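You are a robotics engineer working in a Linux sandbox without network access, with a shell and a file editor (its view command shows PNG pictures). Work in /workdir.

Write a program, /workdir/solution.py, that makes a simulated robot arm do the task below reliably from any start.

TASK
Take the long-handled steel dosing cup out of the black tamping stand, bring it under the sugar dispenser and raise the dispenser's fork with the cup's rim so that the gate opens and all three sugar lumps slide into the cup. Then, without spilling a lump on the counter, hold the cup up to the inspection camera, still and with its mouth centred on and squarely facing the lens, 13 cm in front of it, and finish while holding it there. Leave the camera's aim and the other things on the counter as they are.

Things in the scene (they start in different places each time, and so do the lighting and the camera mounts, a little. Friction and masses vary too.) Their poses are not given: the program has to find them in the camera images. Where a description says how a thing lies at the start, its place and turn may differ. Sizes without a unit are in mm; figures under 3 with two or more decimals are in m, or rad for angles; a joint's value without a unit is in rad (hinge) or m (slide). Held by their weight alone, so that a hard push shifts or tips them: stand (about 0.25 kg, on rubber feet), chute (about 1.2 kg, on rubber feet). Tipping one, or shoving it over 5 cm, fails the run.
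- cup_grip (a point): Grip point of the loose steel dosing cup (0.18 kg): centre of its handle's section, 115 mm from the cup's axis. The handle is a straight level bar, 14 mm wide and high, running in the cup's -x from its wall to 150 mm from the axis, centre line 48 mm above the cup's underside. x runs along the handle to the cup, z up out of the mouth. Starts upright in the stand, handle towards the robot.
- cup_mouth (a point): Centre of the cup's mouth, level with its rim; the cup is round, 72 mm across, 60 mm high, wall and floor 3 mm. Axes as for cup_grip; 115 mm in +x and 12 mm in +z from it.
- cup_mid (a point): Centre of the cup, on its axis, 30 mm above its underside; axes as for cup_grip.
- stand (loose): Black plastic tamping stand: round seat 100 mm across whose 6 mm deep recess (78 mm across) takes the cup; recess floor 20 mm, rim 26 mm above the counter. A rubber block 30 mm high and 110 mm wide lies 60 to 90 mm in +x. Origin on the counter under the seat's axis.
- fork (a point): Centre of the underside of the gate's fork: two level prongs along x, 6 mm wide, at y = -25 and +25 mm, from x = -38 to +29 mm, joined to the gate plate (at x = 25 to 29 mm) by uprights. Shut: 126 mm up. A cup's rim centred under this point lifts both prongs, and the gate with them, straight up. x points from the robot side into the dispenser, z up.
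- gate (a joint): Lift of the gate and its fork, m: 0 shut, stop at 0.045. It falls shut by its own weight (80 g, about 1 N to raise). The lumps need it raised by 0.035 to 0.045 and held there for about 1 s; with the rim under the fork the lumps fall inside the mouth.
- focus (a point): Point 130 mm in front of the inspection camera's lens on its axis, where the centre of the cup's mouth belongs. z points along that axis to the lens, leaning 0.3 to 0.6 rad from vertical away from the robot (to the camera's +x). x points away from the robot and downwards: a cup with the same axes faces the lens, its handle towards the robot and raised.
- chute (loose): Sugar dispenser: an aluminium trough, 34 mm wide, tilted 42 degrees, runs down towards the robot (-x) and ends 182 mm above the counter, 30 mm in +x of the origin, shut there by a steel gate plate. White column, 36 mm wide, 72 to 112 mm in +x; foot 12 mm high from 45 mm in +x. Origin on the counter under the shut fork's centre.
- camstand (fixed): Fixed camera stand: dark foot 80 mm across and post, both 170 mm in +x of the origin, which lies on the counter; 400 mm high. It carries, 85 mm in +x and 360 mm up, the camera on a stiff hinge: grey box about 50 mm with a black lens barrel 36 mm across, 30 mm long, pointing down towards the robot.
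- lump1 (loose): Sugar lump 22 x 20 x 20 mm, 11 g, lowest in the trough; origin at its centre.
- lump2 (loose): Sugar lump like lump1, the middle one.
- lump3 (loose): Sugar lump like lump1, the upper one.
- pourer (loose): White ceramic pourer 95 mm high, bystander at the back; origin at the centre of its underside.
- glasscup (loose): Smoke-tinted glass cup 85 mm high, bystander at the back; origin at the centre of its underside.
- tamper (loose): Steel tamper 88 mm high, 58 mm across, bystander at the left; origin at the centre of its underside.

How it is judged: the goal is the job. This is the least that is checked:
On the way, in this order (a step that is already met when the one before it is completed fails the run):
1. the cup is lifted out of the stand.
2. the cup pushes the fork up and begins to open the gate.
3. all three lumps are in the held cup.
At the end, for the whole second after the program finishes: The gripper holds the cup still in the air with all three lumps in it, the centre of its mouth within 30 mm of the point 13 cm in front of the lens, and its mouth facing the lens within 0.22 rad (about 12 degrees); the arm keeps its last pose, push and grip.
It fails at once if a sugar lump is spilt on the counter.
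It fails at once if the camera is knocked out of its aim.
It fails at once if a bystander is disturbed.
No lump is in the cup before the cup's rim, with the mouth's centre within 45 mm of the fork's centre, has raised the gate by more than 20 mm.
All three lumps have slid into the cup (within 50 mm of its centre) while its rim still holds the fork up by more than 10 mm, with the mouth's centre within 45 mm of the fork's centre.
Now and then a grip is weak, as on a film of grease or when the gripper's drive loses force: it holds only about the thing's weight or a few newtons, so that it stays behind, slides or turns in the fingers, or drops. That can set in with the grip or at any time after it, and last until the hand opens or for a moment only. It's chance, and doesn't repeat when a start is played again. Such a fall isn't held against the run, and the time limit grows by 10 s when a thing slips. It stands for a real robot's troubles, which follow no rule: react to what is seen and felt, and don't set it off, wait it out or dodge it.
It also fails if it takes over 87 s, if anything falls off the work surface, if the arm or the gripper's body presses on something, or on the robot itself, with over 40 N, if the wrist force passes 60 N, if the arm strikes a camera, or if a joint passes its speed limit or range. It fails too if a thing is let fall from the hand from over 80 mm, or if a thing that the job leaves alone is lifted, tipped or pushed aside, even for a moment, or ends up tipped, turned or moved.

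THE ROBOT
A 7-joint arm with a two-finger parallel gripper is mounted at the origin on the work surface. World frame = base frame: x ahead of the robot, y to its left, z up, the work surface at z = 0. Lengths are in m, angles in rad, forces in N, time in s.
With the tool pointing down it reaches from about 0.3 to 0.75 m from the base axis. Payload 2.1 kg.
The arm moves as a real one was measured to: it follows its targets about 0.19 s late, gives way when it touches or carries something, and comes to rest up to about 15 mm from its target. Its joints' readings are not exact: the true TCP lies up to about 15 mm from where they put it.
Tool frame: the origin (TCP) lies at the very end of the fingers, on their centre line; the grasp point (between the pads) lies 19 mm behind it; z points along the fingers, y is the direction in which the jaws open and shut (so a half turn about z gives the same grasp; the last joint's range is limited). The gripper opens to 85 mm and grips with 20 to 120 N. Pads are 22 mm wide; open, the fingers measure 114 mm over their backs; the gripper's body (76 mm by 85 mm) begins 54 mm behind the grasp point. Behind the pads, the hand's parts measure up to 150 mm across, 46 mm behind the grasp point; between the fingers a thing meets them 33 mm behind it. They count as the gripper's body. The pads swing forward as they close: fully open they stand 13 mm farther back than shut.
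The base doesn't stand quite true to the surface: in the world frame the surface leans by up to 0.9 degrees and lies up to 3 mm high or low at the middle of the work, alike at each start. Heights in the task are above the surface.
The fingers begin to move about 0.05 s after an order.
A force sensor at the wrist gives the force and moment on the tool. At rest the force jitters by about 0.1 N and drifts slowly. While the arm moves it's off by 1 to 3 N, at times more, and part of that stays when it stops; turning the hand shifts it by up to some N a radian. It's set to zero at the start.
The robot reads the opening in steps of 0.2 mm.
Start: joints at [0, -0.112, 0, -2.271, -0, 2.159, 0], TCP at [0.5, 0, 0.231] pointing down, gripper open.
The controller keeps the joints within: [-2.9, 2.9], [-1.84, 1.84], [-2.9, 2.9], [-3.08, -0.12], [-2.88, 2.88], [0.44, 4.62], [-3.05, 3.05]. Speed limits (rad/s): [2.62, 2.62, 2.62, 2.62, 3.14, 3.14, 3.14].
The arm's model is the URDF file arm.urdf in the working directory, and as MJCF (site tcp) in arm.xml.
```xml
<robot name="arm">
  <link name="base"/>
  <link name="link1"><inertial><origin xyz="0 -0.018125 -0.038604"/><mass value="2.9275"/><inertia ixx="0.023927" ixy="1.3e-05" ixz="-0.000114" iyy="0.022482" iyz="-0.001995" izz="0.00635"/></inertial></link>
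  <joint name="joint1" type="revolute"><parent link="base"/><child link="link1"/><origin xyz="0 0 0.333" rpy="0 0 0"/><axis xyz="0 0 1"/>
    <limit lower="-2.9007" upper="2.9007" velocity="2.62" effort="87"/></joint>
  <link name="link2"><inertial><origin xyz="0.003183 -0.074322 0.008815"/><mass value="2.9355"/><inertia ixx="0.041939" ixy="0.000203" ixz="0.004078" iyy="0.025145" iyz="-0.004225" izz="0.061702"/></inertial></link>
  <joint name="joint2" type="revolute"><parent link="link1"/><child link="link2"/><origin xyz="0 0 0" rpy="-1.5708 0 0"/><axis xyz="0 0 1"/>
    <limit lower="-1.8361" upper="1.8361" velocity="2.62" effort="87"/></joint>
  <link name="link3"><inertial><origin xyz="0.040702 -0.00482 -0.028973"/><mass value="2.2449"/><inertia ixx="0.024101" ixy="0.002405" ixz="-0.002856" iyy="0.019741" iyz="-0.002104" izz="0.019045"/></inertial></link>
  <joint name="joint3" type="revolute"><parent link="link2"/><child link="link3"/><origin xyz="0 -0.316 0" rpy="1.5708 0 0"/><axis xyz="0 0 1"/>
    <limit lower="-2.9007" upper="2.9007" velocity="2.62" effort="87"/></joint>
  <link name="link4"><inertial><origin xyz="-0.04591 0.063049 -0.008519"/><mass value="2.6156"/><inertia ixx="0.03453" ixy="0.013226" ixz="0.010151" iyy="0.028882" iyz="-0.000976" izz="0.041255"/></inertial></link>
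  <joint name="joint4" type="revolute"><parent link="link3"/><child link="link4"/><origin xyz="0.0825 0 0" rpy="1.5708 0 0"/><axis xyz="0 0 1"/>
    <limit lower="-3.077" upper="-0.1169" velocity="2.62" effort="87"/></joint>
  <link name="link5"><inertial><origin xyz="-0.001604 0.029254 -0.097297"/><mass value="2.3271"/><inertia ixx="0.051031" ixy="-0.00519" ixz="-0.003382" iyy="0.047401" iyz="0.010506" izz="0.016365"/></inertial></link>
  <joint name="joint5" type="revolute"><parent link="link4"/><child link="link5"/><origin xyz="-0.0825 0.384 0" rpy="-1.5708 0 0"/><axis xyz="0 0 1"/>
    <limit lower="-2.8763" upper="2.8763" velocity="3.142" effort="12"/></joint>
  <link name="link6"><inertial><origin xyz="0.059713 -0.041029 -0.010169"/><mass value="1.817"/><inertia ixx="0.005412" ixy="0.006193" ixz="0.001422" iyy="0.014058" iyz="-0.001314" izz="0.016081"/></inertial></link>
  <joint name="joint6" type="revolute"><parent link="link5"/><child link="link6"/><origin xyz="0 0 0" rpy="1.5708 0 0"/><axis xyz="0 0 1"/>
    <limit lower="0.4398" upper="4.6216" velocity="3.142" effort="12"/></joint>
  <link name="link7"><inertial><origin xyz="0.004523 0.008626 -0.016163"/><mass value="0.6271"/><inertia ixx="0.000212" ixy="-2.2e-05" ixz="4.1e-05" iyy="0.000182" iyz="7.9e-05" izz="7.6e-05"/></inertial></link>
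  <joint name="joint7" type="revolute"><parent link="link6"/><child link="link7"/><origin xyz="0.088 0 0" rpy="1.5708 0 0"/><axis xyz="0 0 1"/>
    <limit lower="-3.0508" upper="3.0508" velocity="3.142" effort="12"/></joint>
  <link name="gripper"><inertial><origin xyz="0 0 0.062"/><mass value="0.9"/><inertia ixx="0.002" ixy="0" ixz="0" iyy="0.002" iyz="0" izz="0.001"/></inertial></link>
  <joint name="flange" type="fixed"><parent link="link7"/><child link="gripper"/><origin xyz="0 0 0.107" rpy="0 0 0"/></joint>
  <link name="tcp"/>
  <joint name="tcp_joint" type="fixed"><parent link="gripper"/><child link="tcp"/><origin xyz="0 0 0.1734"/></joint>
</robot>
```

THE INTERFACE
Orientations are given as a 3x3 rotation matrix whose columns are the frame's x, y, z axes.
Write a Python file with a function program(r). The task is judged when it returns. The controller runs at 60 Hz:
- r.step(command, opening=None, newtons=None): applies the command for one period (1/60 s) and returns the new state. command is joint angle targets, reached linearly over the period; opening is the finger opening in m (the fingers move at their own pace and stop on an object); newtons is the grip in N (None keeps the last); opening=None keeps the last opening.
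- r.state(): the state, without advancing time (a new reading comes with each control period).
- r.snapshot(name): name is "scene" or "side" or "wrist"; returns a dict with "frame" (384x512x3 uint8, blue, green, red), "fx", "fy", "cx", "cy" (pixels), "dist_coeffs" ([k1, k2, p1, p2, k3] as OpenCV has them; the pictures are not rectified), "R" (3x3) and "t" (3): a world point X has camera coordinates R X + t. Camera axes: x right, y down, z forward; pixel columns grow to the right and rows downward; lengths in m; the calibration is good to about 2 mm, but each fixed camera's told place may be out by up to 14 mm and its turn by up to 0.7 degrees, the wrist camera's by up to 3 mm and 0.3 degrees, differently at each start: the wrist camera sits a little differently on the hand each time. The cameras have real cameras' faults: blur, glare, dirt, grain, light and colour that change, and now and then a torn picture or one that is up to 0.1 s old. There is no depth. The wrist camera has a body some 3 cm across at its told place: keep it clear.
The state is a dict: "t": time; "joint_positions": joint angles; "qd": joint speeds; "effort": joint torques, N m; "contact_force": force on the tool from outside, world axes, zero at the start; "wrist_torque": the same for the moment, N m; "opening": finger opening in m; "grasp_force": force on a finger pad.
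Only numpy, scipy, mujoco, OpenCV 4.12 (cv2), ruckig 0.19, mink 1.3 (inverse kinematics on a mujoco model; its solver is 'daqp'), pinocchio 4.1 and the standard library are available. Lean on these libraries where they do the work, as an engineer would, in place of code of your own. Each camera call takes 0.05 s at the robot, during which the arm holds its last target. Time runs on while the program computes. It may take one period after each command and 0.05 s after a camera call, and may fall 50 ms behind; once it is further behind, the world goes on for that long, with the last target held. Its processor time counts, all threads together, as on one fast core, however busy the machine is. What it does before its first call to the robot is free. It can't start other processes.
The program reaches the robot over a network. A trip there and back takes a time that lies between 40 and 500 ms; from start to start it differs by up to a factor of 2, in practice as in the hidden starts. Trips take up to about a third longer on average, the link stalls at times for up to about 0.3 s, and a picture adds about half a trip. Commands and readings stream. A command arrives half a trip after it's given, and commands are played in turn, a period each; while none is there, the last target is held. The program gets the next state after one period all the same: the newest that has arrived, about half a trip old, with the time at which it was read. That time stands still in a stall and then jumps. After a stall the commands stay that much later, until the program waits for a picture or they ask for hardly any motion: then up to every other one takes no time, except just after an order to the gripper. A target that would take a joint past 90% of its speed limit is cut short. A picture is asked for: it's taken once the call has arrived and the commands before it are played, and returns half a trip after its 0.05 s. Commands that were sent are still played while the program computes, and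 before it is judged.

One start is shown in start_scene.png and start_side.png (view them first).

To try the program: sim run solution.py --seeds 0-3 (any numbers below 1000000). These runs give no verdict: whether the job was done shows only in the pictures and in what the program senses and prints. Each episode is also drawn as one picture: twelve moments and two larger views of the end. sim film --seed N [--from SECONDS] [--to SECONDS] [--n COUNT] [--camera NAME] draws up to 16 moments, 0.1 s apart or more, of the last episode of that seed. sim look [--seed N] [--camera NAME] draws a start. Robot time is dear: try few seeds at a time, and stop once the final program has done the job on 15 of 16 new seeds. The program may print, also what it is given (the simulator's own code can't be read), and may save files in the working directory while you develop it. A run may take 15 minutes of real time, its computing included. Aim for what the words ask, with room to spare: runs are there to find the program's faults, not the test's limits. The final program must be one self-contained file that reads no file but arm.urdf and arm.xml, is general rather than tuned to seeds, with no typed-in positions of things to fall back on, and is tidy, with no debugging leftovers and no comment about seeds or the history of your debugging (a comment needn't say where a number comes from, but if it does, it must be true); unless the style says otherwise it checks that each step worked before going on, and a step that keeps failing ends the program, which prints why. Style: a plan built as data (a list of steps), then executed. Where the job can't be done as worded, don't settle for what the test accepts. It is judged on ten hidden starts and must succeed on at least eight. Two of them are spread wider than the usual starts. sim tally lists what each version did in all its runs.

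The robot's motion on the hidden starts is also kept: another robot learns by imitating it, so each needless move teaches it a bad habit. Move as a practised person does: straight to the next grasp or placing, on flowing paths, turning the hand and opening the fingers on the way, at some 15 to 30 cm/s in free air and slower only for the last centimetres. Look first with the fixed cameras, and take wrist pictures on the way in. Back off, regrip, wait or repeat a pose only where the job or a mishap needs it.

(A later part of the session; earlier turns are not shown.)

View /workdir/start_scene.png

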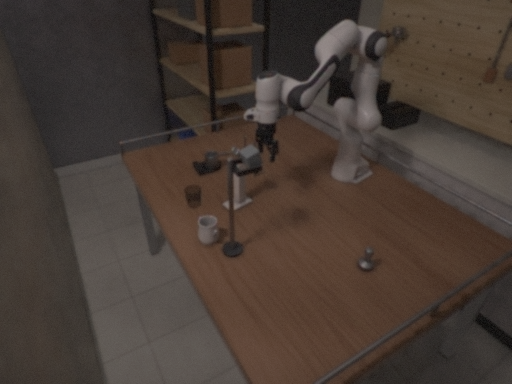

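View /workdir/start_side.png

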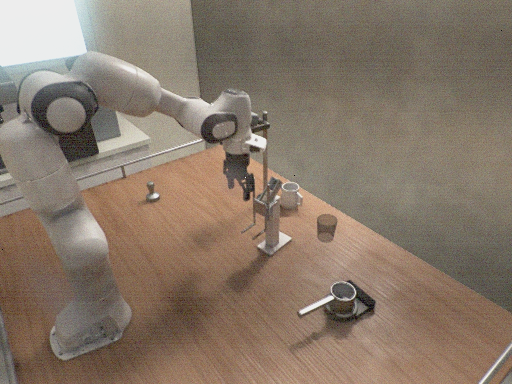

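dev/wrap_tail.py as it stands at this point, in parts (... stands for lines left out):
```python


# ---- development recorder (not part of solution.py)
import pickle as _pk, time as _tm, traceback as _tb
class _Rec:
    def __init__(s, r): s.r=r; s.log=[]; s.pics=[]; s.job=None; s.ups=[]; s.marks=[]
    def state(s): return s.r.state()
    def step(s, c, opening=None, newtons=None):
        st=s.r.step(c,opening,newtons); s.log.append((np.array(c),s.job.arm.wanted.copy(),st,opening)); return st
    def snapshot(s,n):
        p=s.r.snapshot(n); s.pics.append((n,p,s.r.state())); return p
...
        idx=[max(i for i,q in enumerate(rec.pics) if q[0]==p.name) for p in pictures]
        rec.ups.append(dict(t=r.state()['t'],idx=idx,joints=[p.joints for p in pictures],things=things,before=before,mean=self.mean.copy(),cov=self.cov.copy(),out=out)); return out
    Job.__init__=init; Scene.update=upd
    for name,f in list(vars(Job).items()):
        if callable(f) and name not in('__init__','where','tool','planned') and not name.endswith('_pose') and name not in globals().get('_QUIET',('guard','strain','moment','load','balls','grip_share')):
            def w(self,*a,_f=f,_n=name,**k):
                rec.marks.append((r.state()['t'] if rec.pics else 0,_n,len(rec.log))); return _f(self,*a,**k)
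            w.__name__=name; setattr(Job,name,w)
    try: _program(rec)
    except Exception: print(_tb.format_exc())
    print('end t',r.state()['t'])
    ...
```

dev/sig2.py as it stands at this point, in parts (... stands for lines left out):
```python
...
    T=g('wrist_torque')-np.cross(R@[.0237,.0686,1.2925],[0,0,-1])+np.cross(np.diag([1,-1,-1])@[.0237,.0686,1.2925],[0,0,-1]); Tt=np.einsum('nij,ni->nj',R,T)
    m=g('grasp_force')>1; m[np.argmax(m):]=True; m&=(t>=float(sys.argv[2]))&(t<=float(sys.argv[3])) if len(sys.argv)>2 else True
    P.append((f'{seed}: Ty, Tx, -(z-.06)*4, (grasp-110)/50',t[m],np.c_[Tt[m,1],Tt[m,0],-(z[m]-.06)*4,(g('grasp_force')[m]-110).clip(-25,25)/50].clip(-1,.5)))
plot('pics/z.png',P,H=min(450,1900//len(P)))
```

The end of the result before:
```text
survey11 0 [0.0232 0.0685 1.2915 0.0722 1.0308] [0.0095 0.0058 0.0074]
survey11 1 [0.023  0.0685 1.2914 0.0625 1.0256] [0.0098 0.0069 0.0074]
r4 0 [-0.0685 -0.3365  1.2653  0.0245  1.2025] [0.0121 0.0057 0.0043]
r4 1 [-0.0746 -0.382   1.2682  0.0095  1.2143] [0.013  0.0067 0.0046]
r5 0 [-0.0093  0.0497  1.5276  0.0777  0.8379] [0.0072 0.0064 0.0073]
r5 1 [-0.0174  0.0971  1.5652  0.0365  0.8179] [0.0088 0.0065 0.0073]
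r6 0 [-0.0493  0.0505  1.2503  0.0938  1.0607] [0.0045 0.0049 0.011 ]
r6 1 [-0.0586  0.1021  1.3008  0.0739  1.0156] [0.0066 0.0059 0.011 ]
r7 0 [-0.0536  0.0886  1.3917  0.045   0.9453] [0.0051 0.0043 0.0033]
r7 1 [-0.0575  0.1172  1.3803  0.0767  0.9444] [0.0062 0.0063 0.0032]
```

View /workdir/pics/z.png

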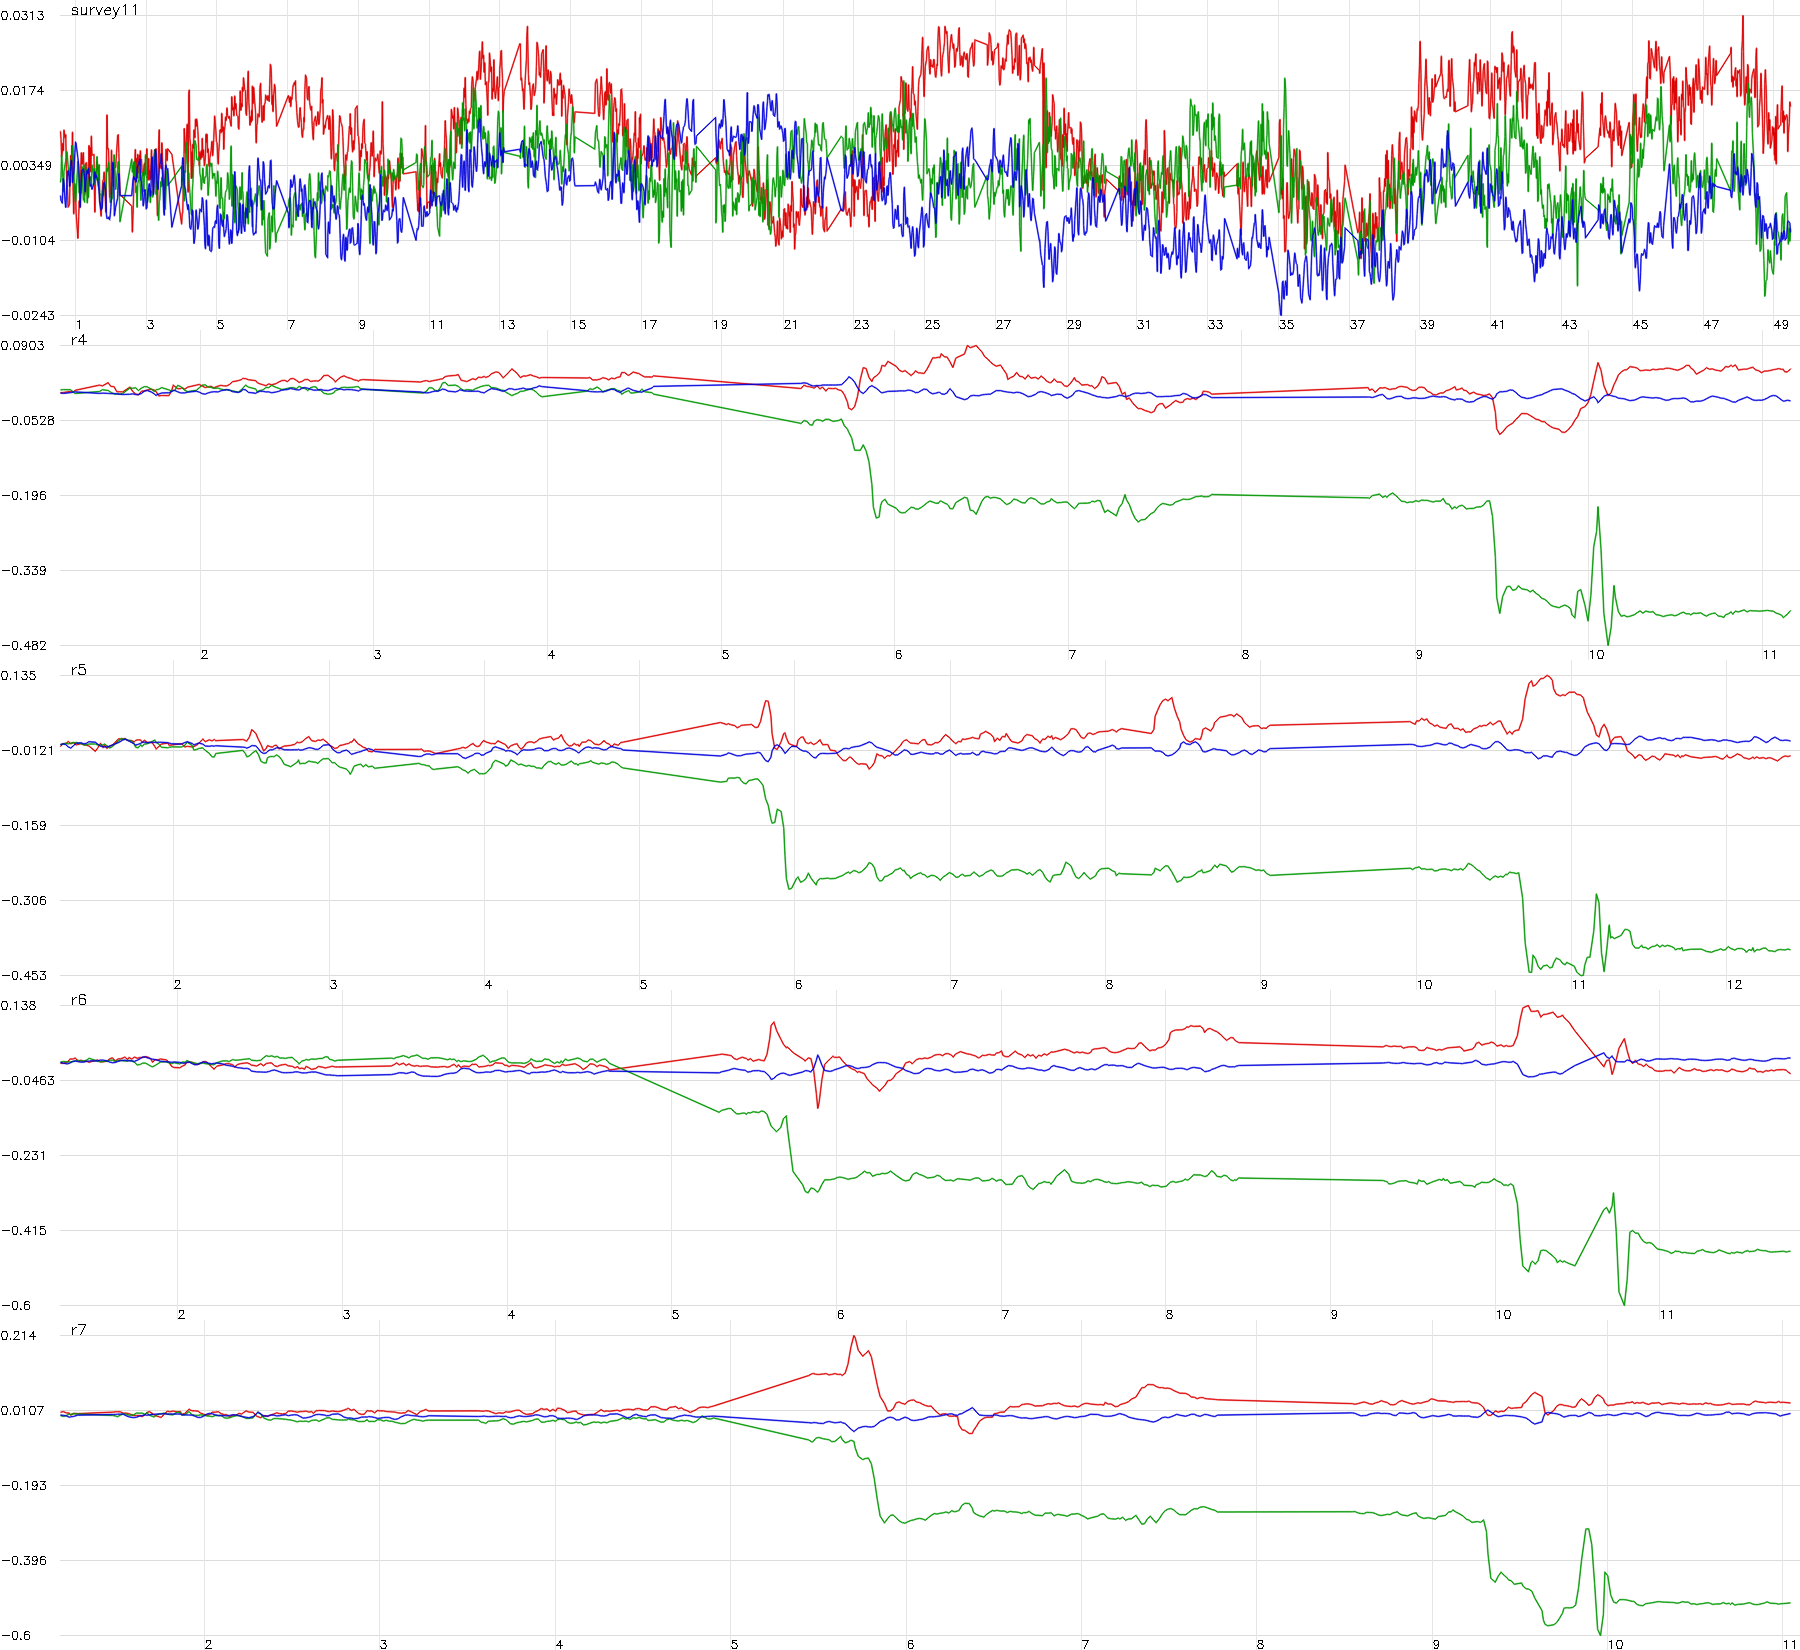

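```bash
cd /workdir; export OMP_NUM_THREADS=1 OPENBLAS_NUM_THREADS=1; cp solution.py dev/v1.py; python - <<'E'
s=open('solution.py').read()
def rep(a,b,n=1):
    global s
    assert s.count(a)>=1,a
    s=s.replace(a,b)
def span(a,b,new):
    global s
    i=s.index(a); j=s.index(b,i) if b else len(s); s=s[:i]+new+s[j:]
rep("from collections import deque, namedtuple","from collections import Counter, deque, namedtuple")
rep("import InputParameter,","import ControlInterface, InputParameter,")
rep('''def ease(u):''','''def mismatch(frame, other):
    """Distance between two frames, and the angle between their z axes."""
    return np.linalg.norm(frame[:3, 3] - other[:3, 3]), np.arccos(min(frame[:3, 2] @ other[:3, 2], 1))


def ease(u):''')
rep("HANDLE = [box(-150, -36, -6.7, 6.7, -18.7, -5.3), dict(drum(9.5, 0, 4),","HANDLE = [box(-150, -36, -6.9, 6.9, -18, -6), dict(drum(10, 0, 4),")
rep("(HINGE, 1, 0.008)], []),","(HINGE, 1, 0.008)],\n     [box(-700, 700, -900, 900, -110, -10, HULL)]),")
span("# For the search:","HEAD_TILT",'''# For the search: the bodies that stand on each foot, the foot's radius, and whether it is dark (-1) or white (1).
FOOTPRINTS = {"stand": (("stand", "cup", "handle"), 0.06, -1), "column": (("chute", "trough", "gate"), 0.045, 1),
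              "post": (("post", "bracket", "head"), 0.04, -1)}
''')
span("EDGE_STEP = ","EDGE_NOISE","")
span("def edge_samples","# ---------------------------------------------------------------- pictures",'''def edge_samples(kind, size):
    """Rows of point, step and flank along a part's edges. A drum's flanks depend on where it is seen from."""
    step = np.clip(size.max() / 5, 2 * MM, 6 * MM)

    def along(half):
        count = round(2 * half / step)
        return half * ((2 * np.arange(count) + 1) / max(count, 1) - 1)

    def sides(half):
        return (half, -half) if half > 0.1 * MM else (0,)

    rows = []
    if kind == BOX:
        for a, b, c in ((0, 1, 2), (1, 2, 0), (2, 0, 1)):
            rows += [np.r_[u * AXES[a] + v * AXES[b] + w * AXES[c], step * AXES[a], 0]
                     for v in sides(size[b]) for w in sides(size[c]) for u in along(size[a])]
    else:
        rows += [[size[0] * np.cos(a), size[0] * np.sin(a), z, -step * np.sin(a), step * np.cos(a), 0, 0]
                 for z in sides(size[1]) for a in along(np.pi * size[0]) / size[0]]
        rows += [[0, 0, z, 0, 0, step, flank] for flank in sides(size[0]) for z in along(size[1])]
    return np.array(rows)


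''')
rep("(points + EDGE_STEP * tangents)","(points + steps)"); rep("points, tangents, owners = map","points, steps, owners = map")
span("        rays = points[seen] - eye","    def outline(",'''        rays = points[seen] - eye
        lengths = np.linalg.norm(rays, axis=1)
        rays /= lengths[:, None]
        opaque = np.array([1, picture.name != "wrist", 0, 0, 0, 0], np.uint8)
        hit, distance = np.zeros(len(rays), np.int32), np.zeros(len(rays))
        if picture.name == "wrist":      # mj_multiRay misses parts that lie straight below the eye
            distance[:] = [mujoco.mj_ray(self.model, self.data, eye, ray, opaque, 1, -1, hit[:1]) for ray in rays]
        else:
            mujoco.mj_multiRay(self.model, self.data, eye, rays.ravel(), opaque, 1, -1, hit, distance, None,
                               len(rays), mujoco.mjMAXVAL)
        seen[seen] = (distance < 0) | (distance > lengths - MM)
        return seen

''')
span("    def place(","    def likely_spots",'''    def place(self, thing, spot, yaw):
        """Stand a thing at a spot on the counter; the cup stands on the stand where that is in the way."""
        if thing != "cup":
            self.mean[self.freedoms(thing)] = *(spot - self.model.body("counter").pos[:2]), yaw
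            return
        stand = self.frame("stand")
        aside = np.linalg.norm(spot - stand[:2, 3])
        self.mean[self.freedoms("cup")] = 0
        self.mount("cup", np.linalg.inv(stand) @ pose((*spot, stand[2, 3] + (0.08 if aside < 0.06 else 0.06)), yaw))

''')
span("    def rate(","    def align(",'''    def match(self, picture, bodies, reach):
        """The best score of the bodies' outline within reach (m) of where they stand, and the shift to there."""
        self.arrange(picture.joints)
        outline = self.outline(picture, bodies)
        if not len(outline.points):
            return 0, np.zeros(2)
        distance = np.linalg.norm(outline.points.mean(axis=0) - self.frame(picture.name)[:3, 3])
        reach = np.clip(reach * picture.focal[0] / distance, 2, picture.border * picture.scale)
        score, shifts = picture.slide(outline, reach)
        score = score - 2 * (shifts ** 2).sum(axis=1) / reach ** 2 - 0.2 * outline.weights.sum()
        return score.max(), shifts[score.argmax()]

    def rate(self, pictures, thing, bodies, spot, yaw, reach):
        """How well the pictures show the thing near this pose: (score, x, y, yaw), with the place put right."""
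        self.place(thing, spot, yaw)
        scores, shifts = zip(*(self.match(picture, bodies, reach) for picture in pictures))
        best = np.argmax(scores)
        probe = self.project(pictures[best], np.r_[spot, 0.06] + 0.01 * np.array([0 * UP, AXES[0], AXES[1]]))
        shift = np.linalg.lstsq((probe[1:] - probe[0]).T / 0.01, shifts[best], rcond=None)[0]
        return sum(scores), *(spot + shift), yaw

    def locate(self, pictures, thing, bodies, spots, yaw, finalists):
        """Put the thing where it fits best, near one of the spots and within about a radian of the yaw."""
        rough = [max(self.rate(pictures, thing, bodies, spot, yaw + turn, 0.065) for turn in (-0.45, 0, 0.45))
                 for spot in spots]
        spots = distinct([found[1:3] for found in sorted(rough, reverse=True)])[:finalists]
        _, *spot, yaw = max(self.rate(pictures, thing, bodies, spot, yaw + turn, 0.035)
                            for spot in spots for turn in np.arange(-1.05, 1.1, 0.15))
        self.place(thing, np.array(spot), yaw)

    def search(self, pictures):
        """Find the stand, the dispenser and the camera stand anywhere on the counter."""
        for thing in FOOTPRINTS:
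            self.place(thing, (-9, 0), 0)
            self.forget(self.freedoms(thing))
        for thing, (bodies, radius, shade) in FOOTPRINTS.items():
            self.arrange(pictures[0].joints)
            spots = distinct(np.vstack([self.likely_spots(picture, radius, shade) for picture in pictures]))
            self.locate(pictures, thing, bodies, spots, 0, 2)

    def search_cup(self, pictures, trail, yaw):
        """Find the loose cup, standing anywhere near the given spots."""
        self.arrange(pictures[0].joints)
        around = np.mgrid[-1:2, -1:2].reshape(2, -1).T * 0.08
        self.locate(pictures, "cup", ("cup", "handle"), distinct(np.vstack([spot + around for spot in trail]), 0.06),
                    yaw, 3)
        self.forget(self.freedoms("cup"), (0.015, 0.015, 0.006, 0.03, 0.06, 0.1))

    def reseat(self, pictures, turns, slide):
        """Find by which of the turns the held cup has pivoted in the fingers; it may have slid a little too."""
        grip = self.freedoms("grip")
        before = self.mean[grip[4]]

        def score(turn):
            self.mean[grip[4]] = before + turn
            return sum(self.match(picture, ("held",), 2 * slide)[0] for picture in pictures)

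        self.mean[grip[4]] = before + max(turns, key=score)
        self.cov[grip, grip] += np.array([slide, 0, slide, 0, 0.04, 0]) ** 2

''')
rep('''                                  outline.weights, outline.bodies))
            if not found:
                self.mean = prior
                return dict.fromkeys(things, 0)
            rows, gaps, trust, weights, owners = map''','''                                  outline.weights))
            if not found:
                self.mean = prior
                return dict.fromkeys(things, 0)
            rows, gaps, trust, weights = map''')
span("        self.arrange(pictures[-1].joints)\n        shares","    def obstacles",'''        return {thing: self.clarity(pictures, sum(PIECES[thing], ())) for thing in things}

    def clarity(self, pictures, bodies):
        """How well the bodies' outlines lie on edges: about 0 by chance, over 0.3 for a true fit."""
        score, length = 0, 5
        for picture in pictures:
            self.arrange(picture.joints)
            outline = self.outline(picture, bodies)
            score, length = score + picture.slide(outline, 0)[0][0], length + outline.weights.sum()
        return score / length

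''')
rep("Returns the share of each thing's edges that match.","Returns each thing's clarity.")
span("    def obstacles","        round_ = self",'''    def obstacles(self):
        """Centres, axes, half sizes and roundness of the counter and of the solid parts that stand on it."""
        geoms = self.geoms(("counter", "stand", "chute", "trough", "gate", "post", "bracket", "head"))
        geoms = geoms[self.groups[geoms] != LINE]
''')
rep("CLEARANCE = 0.028","LUMP_BALL = (-18, 0, 0, 13)      # the lumps may pile up against the near wall, to above the rim\nCLEARANCE = 0.028")
rep('''    chord = last - first - arrive - leave
''','''    leave, arrive = min(np.linalg.norm(last - first) / 0.15, 1) * np.array([leave, arrive])
    chord = last - first - arrive - leave
''')
rep("def sidle(start, goal, done):","def sidle(start, goal, done):") 
span("JOINT_SPEED = 1.2","    def flange_pose",'''JOINT_SPEED = 1.2
SENSOR = np.array([0, 0, -0.085])                 # the point on the flange's axis about which moments are read
HAND_LOAD = np.array([0, 0, 0.065]), 8.8          # centre of mass on the flange, and weight
NO_LOAD = np.zeros(3), 0.0
HALT = -1

Reading = namedtuple("Reading", "t joints velocity pitch excess")


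class Arm:
    """Follows paths, leading each target by what the soft servo needs to get there, and feels for loads."""

    def __init__(self, robot):
        self.model = mujoco.MjModel.from_xml_path("arm.xml")
        self.data = mujoco.MjData(self.model)
        self.flange = self.model.body("gripper").id
        self.configuration = mink.Configuration(self.model)
        self.reach_task = mink.FrameTask("gripper", "body", position_cost=1, orientation_cost=0.3)
        self.elbow_task = mink.PostureTask(self.model, cost=[0, 0, 0.01, 0, 0.003, 0, 0])
        self.elbow_task.set_target(np.zeros(7))
        self.limits = [mink.ConfigurationLimit(self.model, min_distance_from_limits=0.06)]
        self.sliding, self.bias, self.load = np.zeros(7), np.zeros(7), NO_LOAD
        self.readings = deque(maxlen=600)
        self.order = None, None
        self.robot, self.state = robot, robot.state()
        self.wanted = self.joints.copy()

    @property
    def joints(self):
        return np.asarray(self.state["joint_positions"])

''')
span("    def springs(","    def follow(",'''    def jacobian(self, joints):
        self.data.qpos[:] = joints
        mujoco.mj_fwdPosition(self.model, self.data)
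        jacobian = np.zeros((6, 7))
        mujoco.mj_jacBody(self.model, self.data, jacobian[:3], jacobian[3:], self.flange)
        return jacobian

    def fingers(self, opening, newtons=120):
        """Order the fingers with the next command."""
        self.order = opening, newtons

    def send(self, joints, speed=np.zeros(7), acceleration=np.zeros(7)):
        change = np.clip((joints - self.wanted + 0.05 * PERIOD * acceleration) / FRICTION_TRAVEL, -0.25, 0.25)
        self.sliding = np.clip(self.sliding + change, -1, 1)
        self.wanted = joints
        jacobian, inertia = self.jacobian(joints), np.zeros(7)
        mujoco.mj_mulM(self.model, self.data, inertia, acceleration)
        lever = self.data.xmat[self.flange].reshape(3, 3) @ self.load[0]
        torque = (inertia + JOINT_DAMPER * speed + jacobian.T * FLANGE_DAMPER @ jacobian @ speed + self.bias
                  + FRICTION * self.sliding + jacobian.T @ np.r_[UP, np.cross(lever, UP)] * self.load[1])
        target = np.clip(joints + np.linalg.solve(stiffness(jacobian), torque),
                         *(self.model.jnt_range + (0.03, -0.03)).T)
        self.state, self.order = self.robot.step(target, *self.order), (None, None)
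        if not self.readings or self.state["t"] > self.readings[-1].t:
            self.feel()

    def feel(self):
        """Note the moment about the jaws' axis that the weight and inertia of hand and load don't explain.

        This excess is smoothed over the last readings, and positive when something pulls the cup down."""
        velocity = self.jacobian(self.joints) @ self.state["qd"]
        axes, t = self.data.xmat[self.flange].reshape(3, 3), self.state["t"]
        loads = [(axes @ centre, weight) for centre, weight in (HAND_LOAD, self.load)]
        levers = [weight * np.cross(axes[:, 1], centre - axes @ SENSOR) for centre, weight in loads]
        pitch = sum(levers) @ -UP - self.state["wrist_torque"] @ axes[:, 1] if False else 0
        pitch = -(self.state["wrist_torque"] @ axes[:, 1] + sum(levers) @ UP)
        earlier = [reading for reading in list(self.readings)[-3:] if t - reading.t < 0.1]
        excess = np.mean([pitch] + [reading.pitch for reading in earlier])
        if earlier:
            gain = (velocity - earlier[0].velocity) / (t - earlier[0].t) / 9.81
            excess -= sum(lever @ (gain[:3] + np.cross(gain[3:], centre)) for lever, (centre, _) in zip(levers, loads))
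        self.readings.append(Reading(t, self.joints, velocity, pitch, excess))

    def excess(self, seconds):
        """The mean excess moment over the last readings."""
        return np.mean([reading.excess for reading in self.readings if reading.t > self.readings[-1].t - seconds])

    def hold(self, seconds, until=None):
        for _ in range(round(seconds / PERIOD)):
            self.send(self.wanted)
            if until and until():
                break

    def settle(self):
        """Hold until the arm has all but stopped."""
        self.hold(0.08)
        self.hold(0.6, until=lambda: np.linalg.norm(self.readings[-1].velocity[:3]) < 0.025)

    def trim(self):
        """Learn from how far the resting arm is off its target."""
        self.bias = np.clip(self.bias + 0.6 * stiffness(self.jacobian(self.wanted)) @ (self.wanted - self.joints),
                            -FRICTION, FRICTION)

'''.replace("        pitch = sum(levers) @ -UP - self.state[\"wrist_torque\"] @ axes[:, 1] if False else 0\n",""))
rep('''class Arm:
''','''def stiffness(jacobian):
    return np.diag(JOINT_SPRING) + jacobian.T * FLANGE_SPRING @ jacobian


class Arm:
''')
rep("speeds, watch=None, opening=None):\n        \"\"\"Move a frame","speeds, watch=None):\n        \"\"\"Move a frame")
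rep("may return the index of the pose at which to stop instead.","may return HALT, or the index of the pose at which to end.")
span("            self.send(path(s),","# ---------------------------------------------------------------- the job",'''            self.send(path(s), path(s, 1) * rate, path(s, 2) * rate ** 2 + path(s, 1) * gain)
            end = watch and watch()
            if end == HALT:
                now.control_interface, now.max_acceleration, now.max_jerk = ControlInterface.Velocity, [5], [40]
            elif end is not None:
                now.target_position = [np.interp(end, np.arange(len(clock)), clock)]


''')
span("GRASP = pose(",None,'''GRASP = pose((0, 0, 0.1544)) @ np.diag([1, -1, -1, 1])     # the grasp point on the flange, z towards the wrist
GRIP_IN_CUP = pose((-0.115, 0, -0.012))
CUP_CENTRE, CUP_WEIGHT, LUMPS_WEIGHT, GATE_WEIGHT = (-0.015, 0, -0.03, 1), 1.8, 0.33, 0.9
CUP_HEIGHT, CUP_RADIUS = 0.06, 0.036
RIM_UNDER_PRONGS = 0.091     # from the grip to where the rim of a drooping cup bears the fork
FORK_HEIGHT = 0.126
UNDER_FORK = 0.018
GATE_LIFT = 0.0425           # near the top of the range, as the falling lumps jolt the cup down in the fingers
GATE_CLEAR = 0.030           # the gate's edge frees the lumps at 0.028
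FOCUS = 0.160                # from the camera's hinge: the barrel, then 13 cm
HOVER = 0.125
OPEN, HALF_OPEN = 0.085, 0.045
FAST, CLOSE_IN, CAREFUL, RAISING = 0.27, 0.16, 0.1, 0.06
CLEAR = 0.22                 # least clarity of a fit that is believed
ALL_CAMERAS = "wrist", "side", "scene"


def require(condition, complaint):
    if not condition:
        raise Failed(complaint)


class Job:
    """The steps. Each one ends by checking that it worked, and raises Failed if it did not."""

    def __init__(self, robot):
        self.scene = Scene()
        self.arm = Arm(robot)
        self.lean = self.tare = self.squeeze = 0.0
        self.resting = self.landed = self.filled = False
        self.trail, self.last_heading = [], 0.0

    # Looking and knowing

    def look(self, cameras):
        pictures = []
        for name in cameras:
            shot = self.arm.robot.snapshot(name)
            self.arm.state = self.arm.robot.state()
            told = np.eye(4)
            told[:3, :3], told[:3, 3] = shot["R"].T, -shot["R"].T @ shot["t"]
            if name != "wrist":
                self.scene.mount(name, told)
            elif not self.arm.readings:      # the mount is taken while the arm has not yet moved
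                self.scene.mount(name, np.linalg.inv(self.arm.flange_pose(self.arm.joints)) @ told)
            pictures.append(Picture(name, shot, self.arm.joints))
        return pictures

    def fit(self, pictures, needed, others=()):
        """Fit the scene to the pictures; if a needed thing isn't clearly there, undo the fit and fail."""
        before = self.scene.mean.copy(), self.scene.cov.copy()
        clarity = self.scene.update(pictures, needed + others)
        if min(clarity[thing] for thing in needed) < CLEAR:
            self.scene.mean, self.scene.cov = before
            raise Failed("the pictures don't clearly show the " + NAMES[min(needed, key=clarity.get)])

    def where(self, name, joints=None):
        self.scene.arrange(self.arm.joints if joints is None else joints)
        return self.scene.frame(name)

    def tool(self):
        """The frame that paths move, on the flange: the held cup or else the grasp point."""
        return np.linalg.inv(self.where("gripper")) @ self.where("held") if self.scene.holding else GRASP

    def planned(self):
        """Where the tool was last sent."""
        tool = self.tool()
        return self.where("gripper", self.arm.wanted) @ tool

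    def droop(self):
        """The angle by which the hand must lean for the held cup to be level."""
        return np.arctan2(*(GRASP[:3, :3].T @ self.tool()[:3, 2])[::2])

    def grasp_pose(self):
        return self.where("cup") @ GRIP_IN_CUP @ pose(pitch=-self.lean)

    def fork_pose(self, lift):
        return self.where("chute") @ pose((0.002, 0, FORK_HEIGHT + lift))

    def focus_pose(self):
        return self.where("head") @ pose((0, 0, -FOCUS))

    def balls(self):
        balls = MM * np.array(HAND_BALLS + (SHUT_BALLS if self.scene.holding else OPEN_BALLS))
        if not self.scene.holding:
            return balls
        cup, tool = MM * np.array(CUP_BALLS + [LUMP_BALL] * self.landed), self.tool()
        return np.r_[balls, np.c_[cup[:, :3] @ tool[:3, :3].T + tool[:3, 3], cup[:, 3]]]

    # Feeling and moving

    def load(self, extra=0.0):
        self.arm.load = (self.tool() @ CUP_CENTRE)[:3], CUP_WEIGHT + LUMPS_WEIGHT * self.landed + extra

    def pinched(self):
        """Whether the handle is between the pads."""
        return 0.009 < self.arm.state["opening"] < 0.018

    def shifted_in_hand(self):
        """The pads' force stays steady unless the handle moves between them."""
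        return not self.pinched() or abs(self.arm.state["grasp_force"] - self.squeeze) > 1.5

    def move(self, poses, speeds, watch=None):
        if len(poses) > 1 and np.abs(poses[-1] - poses[0]).max() > MM:
            self.arm.follow(poses, self.tool(), self.scene.offsets, speeds, watch)

    def curve_to(self, goal, lead_out, arrive):
        """Poses and speeds that go straight by lead_out, and on along a clear curve that ends along `arrive`."""
        start, tool = self.planned(), self.tool()
        clear, length = shifted(start, lead_out), np.linalg.norm(lead_out)
        line = straight(start, clear, round(length / 0.002) + 1)[:-1]
        way = goal[:3, 3] - clear[:3, 3]
        curve = route(clear, goal, 0.025 * lead_out / length if length else way / 12, way / 10 + arrive, tool,
                      self.balls(), self.scene.obstacles())
        return np.r_[line, curve], np.r_[np.full(len(line), CAREFUL), np.full(len(curve), FAST)]

    def carry(self, goal, arrive):
        """Take the cup off its support or down from the fork, and on to the goal. Stop if it slips."""
        start, fork = self.planned(), self.fork_pose(0)
        above_fork = start[2, 3] + CUP_RADIUS * abs(start[2, 0]) - fork[2, 3]
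        at_fork = np.linalg.norm((start - fork)[:2, 3]) < 0.05 and above_fork > -0.008
        rise = 0.018 if self.resting else -above_fork - 0.012 if at_fork else 0.0
        free_at = start[2, 3] + (0.008 if self.resting else rise + 0.008)
        self.load()
        usual = self.tare if self.resting else None
        free, alarms, self.resting = rise == 0, 0, False
        self.trail = deque([start[:2, 3]], maxlen=40)

        def watch():
            nonlocal usual, free, alarms
            cup, excess = self.where("held"), self.arm.readings[-1].excess
            free = free or (cup[2, 3] - free_at) * rise > 0
            if alarms < 3:
                self.trail.append(cup[:2, 3])
                if free:
                    usual = excess if usual is None else usual
                    alarms = alarms + 1 if abs(excess - usual) > 0.11 else 0
                    usual += 0.04 * (excess - usual)
                alarms = 3 if self.shifted_in_hand() else alarms
            return HALT if alarms == 3 else None

        self.move(*self.curve_to(goal, rise * UP, arrive), watch)
        self.arm.settle()
        require(watch() != HALT, "the cup slipped")

    def check_seat(self, goal):
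        """The cup must hang in the fingers alone, and straight enough for the hand to bring it to the goal."""
        self.load()
        self.squeeze = self.arm.state["grasp_force"]
        require(self.pinched() and self.squeeze > 60, "the grip is weak or empty")
        reach = wrist_distance(goal @ np.linalg.inv(self.tool()))
        require(self.droop() < (0.9 if self.filled else max(0.36, self.lean + 0.1))
                and WRIST_RANGE[0] - 0.015 < reach < WRIST_RANGE[1] + 0.02, "the cup has turned too far in the fingers")

    # The job's steps

    def find_things(self):
        wrist, *fixed = self.look(ALL_CAMERAS)
        self.scene.search(fixed)
        self.fit(fixed, ("stand", "column", "post"), ("cup",))
        self.scene.update([wrist], ("pads", "stand", "cup", "column", "post"))
        cups = np.array([self.where("cup"), self.fork_pose(-UNDER_FORK), self.fork_pose(GATE_LIFT), self.focus_pose()])
        self.trail, self.last_heading = [cups[0, :2, 3]], heading(cups[0])

        def strain(lean):
            """A slight lean keeps the wrist off the camera; more or less of it brings far or near poses in reach."""
            reach = wrist_distance(cups @ GRIP_IN_CUP @ pose(pitch=-lean) @ np.linalg.inv(GRASP))
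            return abs(reach - np.clip(reach, *WRIST_RANGE)).max() + 0.01 * abs(lean - 0.15)

        self.lean = min(np.arange(0, 0.36, 0.025), key=strain)

    def come_over_handle(self):
        self.move(*self.curve_to(shifted(self.grasp_pose(), HOVER * UP), 0 * UP, -0.015 * UP))
        self.arm.settle()
        self.fit(self.look(("wrist",)), ("cup",), ("pads", "stand", "column", "post"))
        self.arm.trim()

    def grip_handle(self):
        self.arm.fingers(HALF_OPEN)
        self.move(sidle(self.planned(), self.grasp_pose(), 0.7), CLOSE_IN)
        self.tare = self.arm.excess(0.3)
        self.arm.fingers(0)
        self.arm.hold(1.2, until=lambda: self.arm.state["grasp_force"] > 100)
        self.arm.hold(0.08)
        self.squeeze = self.arm.state["grasp_force"]
        require(self.pinched() and self.squeeze > 60, "the fingers have no firm hold of the handle")
        seat = np.linalg.inv(self.where("gripper") @ GRASP) @ self.where("cup") @ GRIP_IN_CUP
        self.scene.take_cup(GRASP @ pose(seat[:3, 3] * (1, 0, 1), pitch=np.arcsin(-seat[2, 0])))
        self.resting = True

    def carry_to_fork(self):
        goal = self.fork_pose(-UNDER_FORK)
        self.carry(goal, 0.03 * goal[:3, 0])
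        self.fit(self.look(ALL_CAMERAS), ("column", "held"), ("stand", "post"))
        self.arm.trim()
        require(not self.shifted_in_hand(), "the cup slipped")
        require(mismatch(self.where("held"), self.fork_pose(-UNDER_FORK))[0] < 0.014, "the cup is not under the fork")

    def raise_fork(self):
        """Rise until the fork is felt and by the gate's lift from there, and hold while the lumps fall."""
        start, goal, spare = self.planned(), self.fork_pose(GATE_LIFT), 0.015
        poses = sidle(start, shifted(goal, spare * UP), 0.22)
        since, droop, touch, slipped = self.arm.state["t"], self.droop(), None, False

        def watch():
            nonlocal touch, slipped
            readings = [reading for reading in self.arm.readings if reading.t > since]
            if touch is None and len(readings) > 6:
                usual = np.median([reading.excess for reading in readings])
                slipped = slipped or self.shifted_in_hand()
                if min(readings[-1].excess, readings[-2].excess) > usual + 0.06 and not slipped:
                    last_free = next(reading for reading in readings[::-1] if reading.pitch < usual + 0.05)
                    touch = self.where("held", last_free.joints)[2, 3]
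                    self.load(GATE_WEIGHT)
            height = goal[2, 3] - 0.005 if touch is None else touch + GATE_LIFT
            return HALT if slipped else np.interp(height, poses[:, 2, 3], np.arange(len(poses)))

        self.move(poses, RAISING, watch)
        self.arm.hold(0.6)
        require(not slipped, "the cup slipped")
        require(touch is not None, "the fork was not felt")
        lift = self.where("held")[2, 3] - touch
        jolts = np.diff([reading.pitch for reading in self.arm.readings
                         if reading.t > since and self.where("held", reading.joints)[2, 3] > touch + 0.024])
        self.landed = self.landed or self.shifted_in_hand() or abs(jolts).max(initial=0) > 0.1

        pictures = self.look(ALL_CAMERAS)
        self.scene.reseat(pictures, np.arange(0, 0.31, 0.03), MM)
        self.scene.set_gate(lift - RIM_UNDER_PRONGS * (self.droop() - droop))
        try:
            self.fit(pictures, ("held",), ("column", "stand", "post"))
        finally:
            self.scene.set_gate(0)
        lift -= RIM_UNDER_PRONGS * (self.droop() - droop)
        print(f"gate held {lift / MM:.0f} mm up")
        require(lift > GATE_CLEAR, "the gate did not stay clear of the lumps")
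        require(self.landed, "no lump was felt to fall")
        self.filled = True
        self.check_seat(self.focus_pose())

    def carry_to_camera(self):
        goal = self.focus_pose()
        self.carry(goal, 0.02 * goal[:3, 0])

    def face_lens(self):
        self.fit(self.look(ALL_CAMERAS), ("post", "held"), ("column", "stand"))
        distance, angle = mismatch(self.where("held"), self.focus_pose())
        if distance > 0.007 or angle > 0.05:
            self.arm.trim()
            self.move(straight(self.planned(), self.focus_pose()), CAREFUL)
            self.arm.hold(0.3)
        self.arm.hold(0.1)
        require(not self.shifted_in_hand(), "the cup slipped")
        distance, angle = mismatch(self.where("held"), self.focus_pose())
        require(distance < 0.012 and angle < 0.08, "the cup is not squarely in front of the lens")
        print(f"holding the cup {distance / MM:.0f} mm and {angle:.2f} rad from the camera's focus, as seen")

    # Steps for mishaps

    def inspect_grip(self):
        """See how the cup sits in the fingers now, and whether the job can go on with that."""
        self.arm.hold(0.3)
        require(self.pinched(), "the cup is gone from the fingers")
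        pictures = self.look(ALL_CAMERAS)
        self.scene.reseat(pictures, np.arange(-0.1, 1.7, 0.04) + self.lean - self.droop(), 0.004)
        self.fit(pictures, ("held",))
        self.check_seat(self.focus_pose() if self.filled else self.fork_pose(0))
        self.arm.hold(0.2)
        require(self.arm.excess(0.1) - self.tare > -0.12, "the fingers no longer carry the cup")

    def set_cup_down(self):
        """Lower the cup until its front edge touches, then ease the grip and let the handle down until it is level."""
        if not self.pinched():
            return
        cup, hand, stand = self.planned(), self.where("gripper", self.arm.wanted), self.where("stand")
        front, yaw = np.array([CUP_RADIUS, 0, -CUP_HEIGHT, 1]), heading(cup)
        level = pose(cup[:3, 3], yaw)
        level = shifted(level, (cup @ front - level @ front)[:3])
        if np.linalg.norm((level - stand)[:2, 3]) < 0.025:
            level[:3, 3] = (stand @ (0, 0, 0.08, 1))[:3]
        else:
            level[:3, 3] = self.free_spot(level)
        edge, tilt = shifted(pose(yaw=yaw), (level @ front)[:3]), max(np.arctan2(-cup[2, 0], cup[2, 2]), 0)
        grips = [(edge @ pose(pitch=pitch) @ pose(-front[:3]) @ GRIP_IN_CUP)[:3, 3] for pitch in np.linspace(tilt, 0, 30)]
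        cups = np.array([shifted(cup, grip - (cup @ GRIP_IN_CUP)[:3, 3]) for grip in grips])
        self.move(sidle(cup, cups[0], 0.7), CAREFUL)
        self.arm.load = NO_LOAD
        self.arm.fingers(0, 20)
        self.move(cups, CAREFUL)
        self.arm.settle()
        self.trail = [level[:2, 3]]

    def free_spot(self, level):
        """The nearest place, no farther out, where a cup with this heading can stand on the bare counter."""
        offsets = np.mgrid[-0.2:0.001:0.02, -0.14:0.141:0.02, 0:1].reshape(3, -1).T
        spots = np.r_[level[:2, 3], self.where("counter")[2, 3] + CUP_HEIGHT] + offsets
        cups = np.array([shifted(level, spot - level[:3, 3]) for spot in spots])
        balls = MM * np.array(CUP_BALLS + [(-115, y, -12, 20) for y in (-45, 0, 45)])
        gaps = clearances(self.scene.obstacles(), balls[:, :3] @ level[:3, :3].T + spots[:, None], balls[:, 3])
        reach = wrist_distance(cups @ GRIP_IN_CUP @ pose(pitch=-self.lean) @ np.linalg.inv(GRASP))
        cramped = (gaps[1:].min(axis=0) < 0.02) | (reach < WRIST_RANGE[0])
        return spots[np.argmin(np.linalg.norm(offsets, axis=1) + cramped)]

    def let_go(self):
        if self.scene.holding:
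            self.last_heading = heading(self.where("held"))
        self.scene.set_holding(False)
        self.arm.load = NO_LOAD
        self.arm.fingers(OPEN)
        self.arm.hold(1.2, until=lambda: self.arm.state["opening"] > HALF_OPEN + 0.02)
        require(self.arm.state["opening"] > HALF_OPEN, "the fingers did not open")
        start = self.planned()
        above = pose((*start[:2, 3], max(start[2, 3], 0.05 + HOVER)), heading(start), -self.lean)
        self.move(straight(start, above), CLOSE_IN)
        self.arm.settle()

    def find_cup(self):
        pictures = self.look(ALL_CAMERAS)
        self.scene.search_cup(pictures, distinct(self.trail), self.last_heading)
        self.fit(pictures, ("cup",), ("stand",))
        self.scene.forget(self.scene.freedoms("cup"), (0.008, 0.008, 0.006, 0.03, 0.06, 0.08))


# ---------------------------------------------------------------- the plan

# When a step fails, the steps that mend it are run, and then the step again unless they take its place.
Step = namedtuple("Step", "name run mend again", defaults=((), True))

FIND_CUP = Step("find the cup", Job.find_cup)
LET_GO = Step("let go and rise", Job.let_go)
COME_OVER = Step("come over the handle", Job.come_over_handle, [FIND_CUP])
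GRIP = Step("grip the handle", Job.grip_handle, [LET_GO, COME_OVER])
INSPECT = Step("inspect the grip", Job.inspect_grip,
               [Step("set the cup down", Job.set_cup_down), LET_GO, FIND_CUP, COME_OVER, GRIP], again=False)
TO_FORK = Step("carry the cup under the fork", Job.carry_to_fork, [INSPECT])
TO_CAMERA = Step("carry the cup to the camera", Job.carry_to_camera, [INSPECT])

PLAN = [
    Step("find the things", Job.find_things),
    COME_OVER,
    GRIP,
    TO_FORK,
    Step("raise the fork", Job.raise_fork, [INSPECT, TO_FORK]),
    TO_CAMERA,
    Step("face the lens", Job.face_lens, [INSPECT, TO_CAMERA]),
]
TRIES = 4


def program(r):
    job, todo, failures = Job(r), deque(PLAN), Counter()
    while todo:
        step = todo.popleft()
        try:
            step.run(job)
        except Failed as trouble:
            failures[step.name] += 1
            print(f"{job.arm.state['t']:.1f} s, {step.name}: {trouble}")
            if failures[step.name] == TRIES:
                print(f"giving up: '{step.name}' failed {TRIES} times")
                return
            todo.extendleft(reversed([*step.mend, step] if step.again else step.mend))
''')
rep("HEAD_TILT = 0.45",'NAMES = {"stand": "stand", "cup": "cup", "column": "dispenser", "post": "camera stand", "held": "held cup"}\nHEAD_TILT = 0.45')
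rep('''    def forget(self''','''    def take_cup(self, seat):
        """The cup now hangs in the hand, its grip point at this pose on the flange."""
        self.mount("grip", seat)
        self.mean[self.freedoms("grip")] = 0
        self.forget(self.freedoms("grip"))
        self.set_holding(True)

    def set_gate(self, lift):
        self.mean[self.freedoms("gate")] = np.clip(lift, 0, 0.045)
        self.forget(self.freedoms("gate"), 0.003 if lift else None)

    def forget(self''')
open('solution.py','w').write(s)
s=open('dev/wrap_tail.py').read()
a=s.index("    for name,f in list"); b=s.index("    try: _program")
s=s[:a]+'''    _S=_Rec.marks=rec.marks
    import sys as _sys
'''+s[b:]
s=s.replace("s.log.append((np.array(c),s.job.arm.wanted.copy(),st,opening)); return st","""f=_sys._getframe(1)
        while f.f_back and f.f_back.f_code.co_name!='program': f=f.f_back
        if not s.marks or s.marks[-1][1]!=f.f_code.co_name: s.marks.append((st['t'],f.f_code.co_name,len(s.log)))
        rd=s.job.arm.readings
        s.log.append((np.array(c),s.job.arm.wanted.copy(),st,opening,rd[-1].excess if rd else 0)); return st""").replace("st=s.r.step(c,opening,newtons); f=","opening,newtons=_inject(s,opening,newtons); st=s.r.step(c,opening,newtons); f=").replace("    _S=_Rec.marks=rec.marks\n    import sys as _sys\n","").replace("import pickle as _pk,","import sys as _sys, pickle as _pk,").replace("class _Rec:","if '_inject' not in globals(): _inject=lambda s,o,n:(o,n)\nclass _Rec:")
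open('dev/wrap_tail.py','w').write(s)
E
cat > dev/t.py <<'E'
# replay the moment model and the in-hand search on recorded runs
from fits import *; from plot import plot
class R:
    def state(s): return s.s
P=[]
for seed in (4,5,6,7):
    d=L(f'r{seed}'); r=R(); r.s=d['log'][0][2]; a=S.Arm(r); out=[]
    for l in d['log']:
        a.state=l[2]
        if l[2]['grasp_force']>50: a.load=((S.GRASP@S.pose(pitch=.15)@np.linalg.inv(S.GRIP_IN_CUP)@S.CUP_CENTRE)[:3],1.8)
        if not a.readings or a.state['t']>a.readings[-1].t: a.feel(); out.append((a.state['t'],a.readings[-1].excess,a.readings[-1].pitch))
    out=np.array(out); P.append((str(seed),out[:,0],out[:,1:].clip(-.3,.3)))
plot('pics/z.png',P)
for seed in ('slow4','slow5',4,5,6,7):
    d=L(f'r{seed}'); s=S.Scene(); u=d['ups'][4]; restore(s,u,False); g=s.freedoms('grip')
    pics=lambda I:[S.Picture(d['pics'][i][0],d['pics'][i][1],d['pics'][i][2]['joint_positions']) for i in I]
    o=s.update(pics([-4,-6,-5]),('column','held','stand','post')); a=s.mean[g].copy()
    p=pics([-1,-3,-2]); s.reseat(p,np.arange(0,.31,.03),.001); b=s.mean[g][4]; s.set_gate(.035); o2=s.update(p,('held','column','stand','post'))
    print(seed,a,round(b,3),s.mean[g],s.mean[s.freedoms('gate')],np.round(list(o.values()),2),np.round(list(o2.values()),2))
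E
python dev/t.py
```

View /workdir/pics/z.png

```text
Traceback (most recent call last):
  File "/workdir/dev/t.py", line 15, in <module>
    d=L(f'r{seed}'); s=S.Scene(); u=d['ups'][4]; restore(s,u,False); g=s.freedoms('grip')
                                                 ~~~~~~~^^^^^^^^^^^
  File "/workdir/dev/fits.py", line 6, in restore
    s.mean,s.cov,s.model.body_pos[:],s.model.body_quat[:],s.model.geom_group[:],s.holding=[np.copy(x) for x in u['before']]; s.holding=bool(s.holding)
                                                          ~~~~~~~~~~~~~~~~~~^^^
ValueError: could not broadcast input array from shape (49,) into shape (50,)
```

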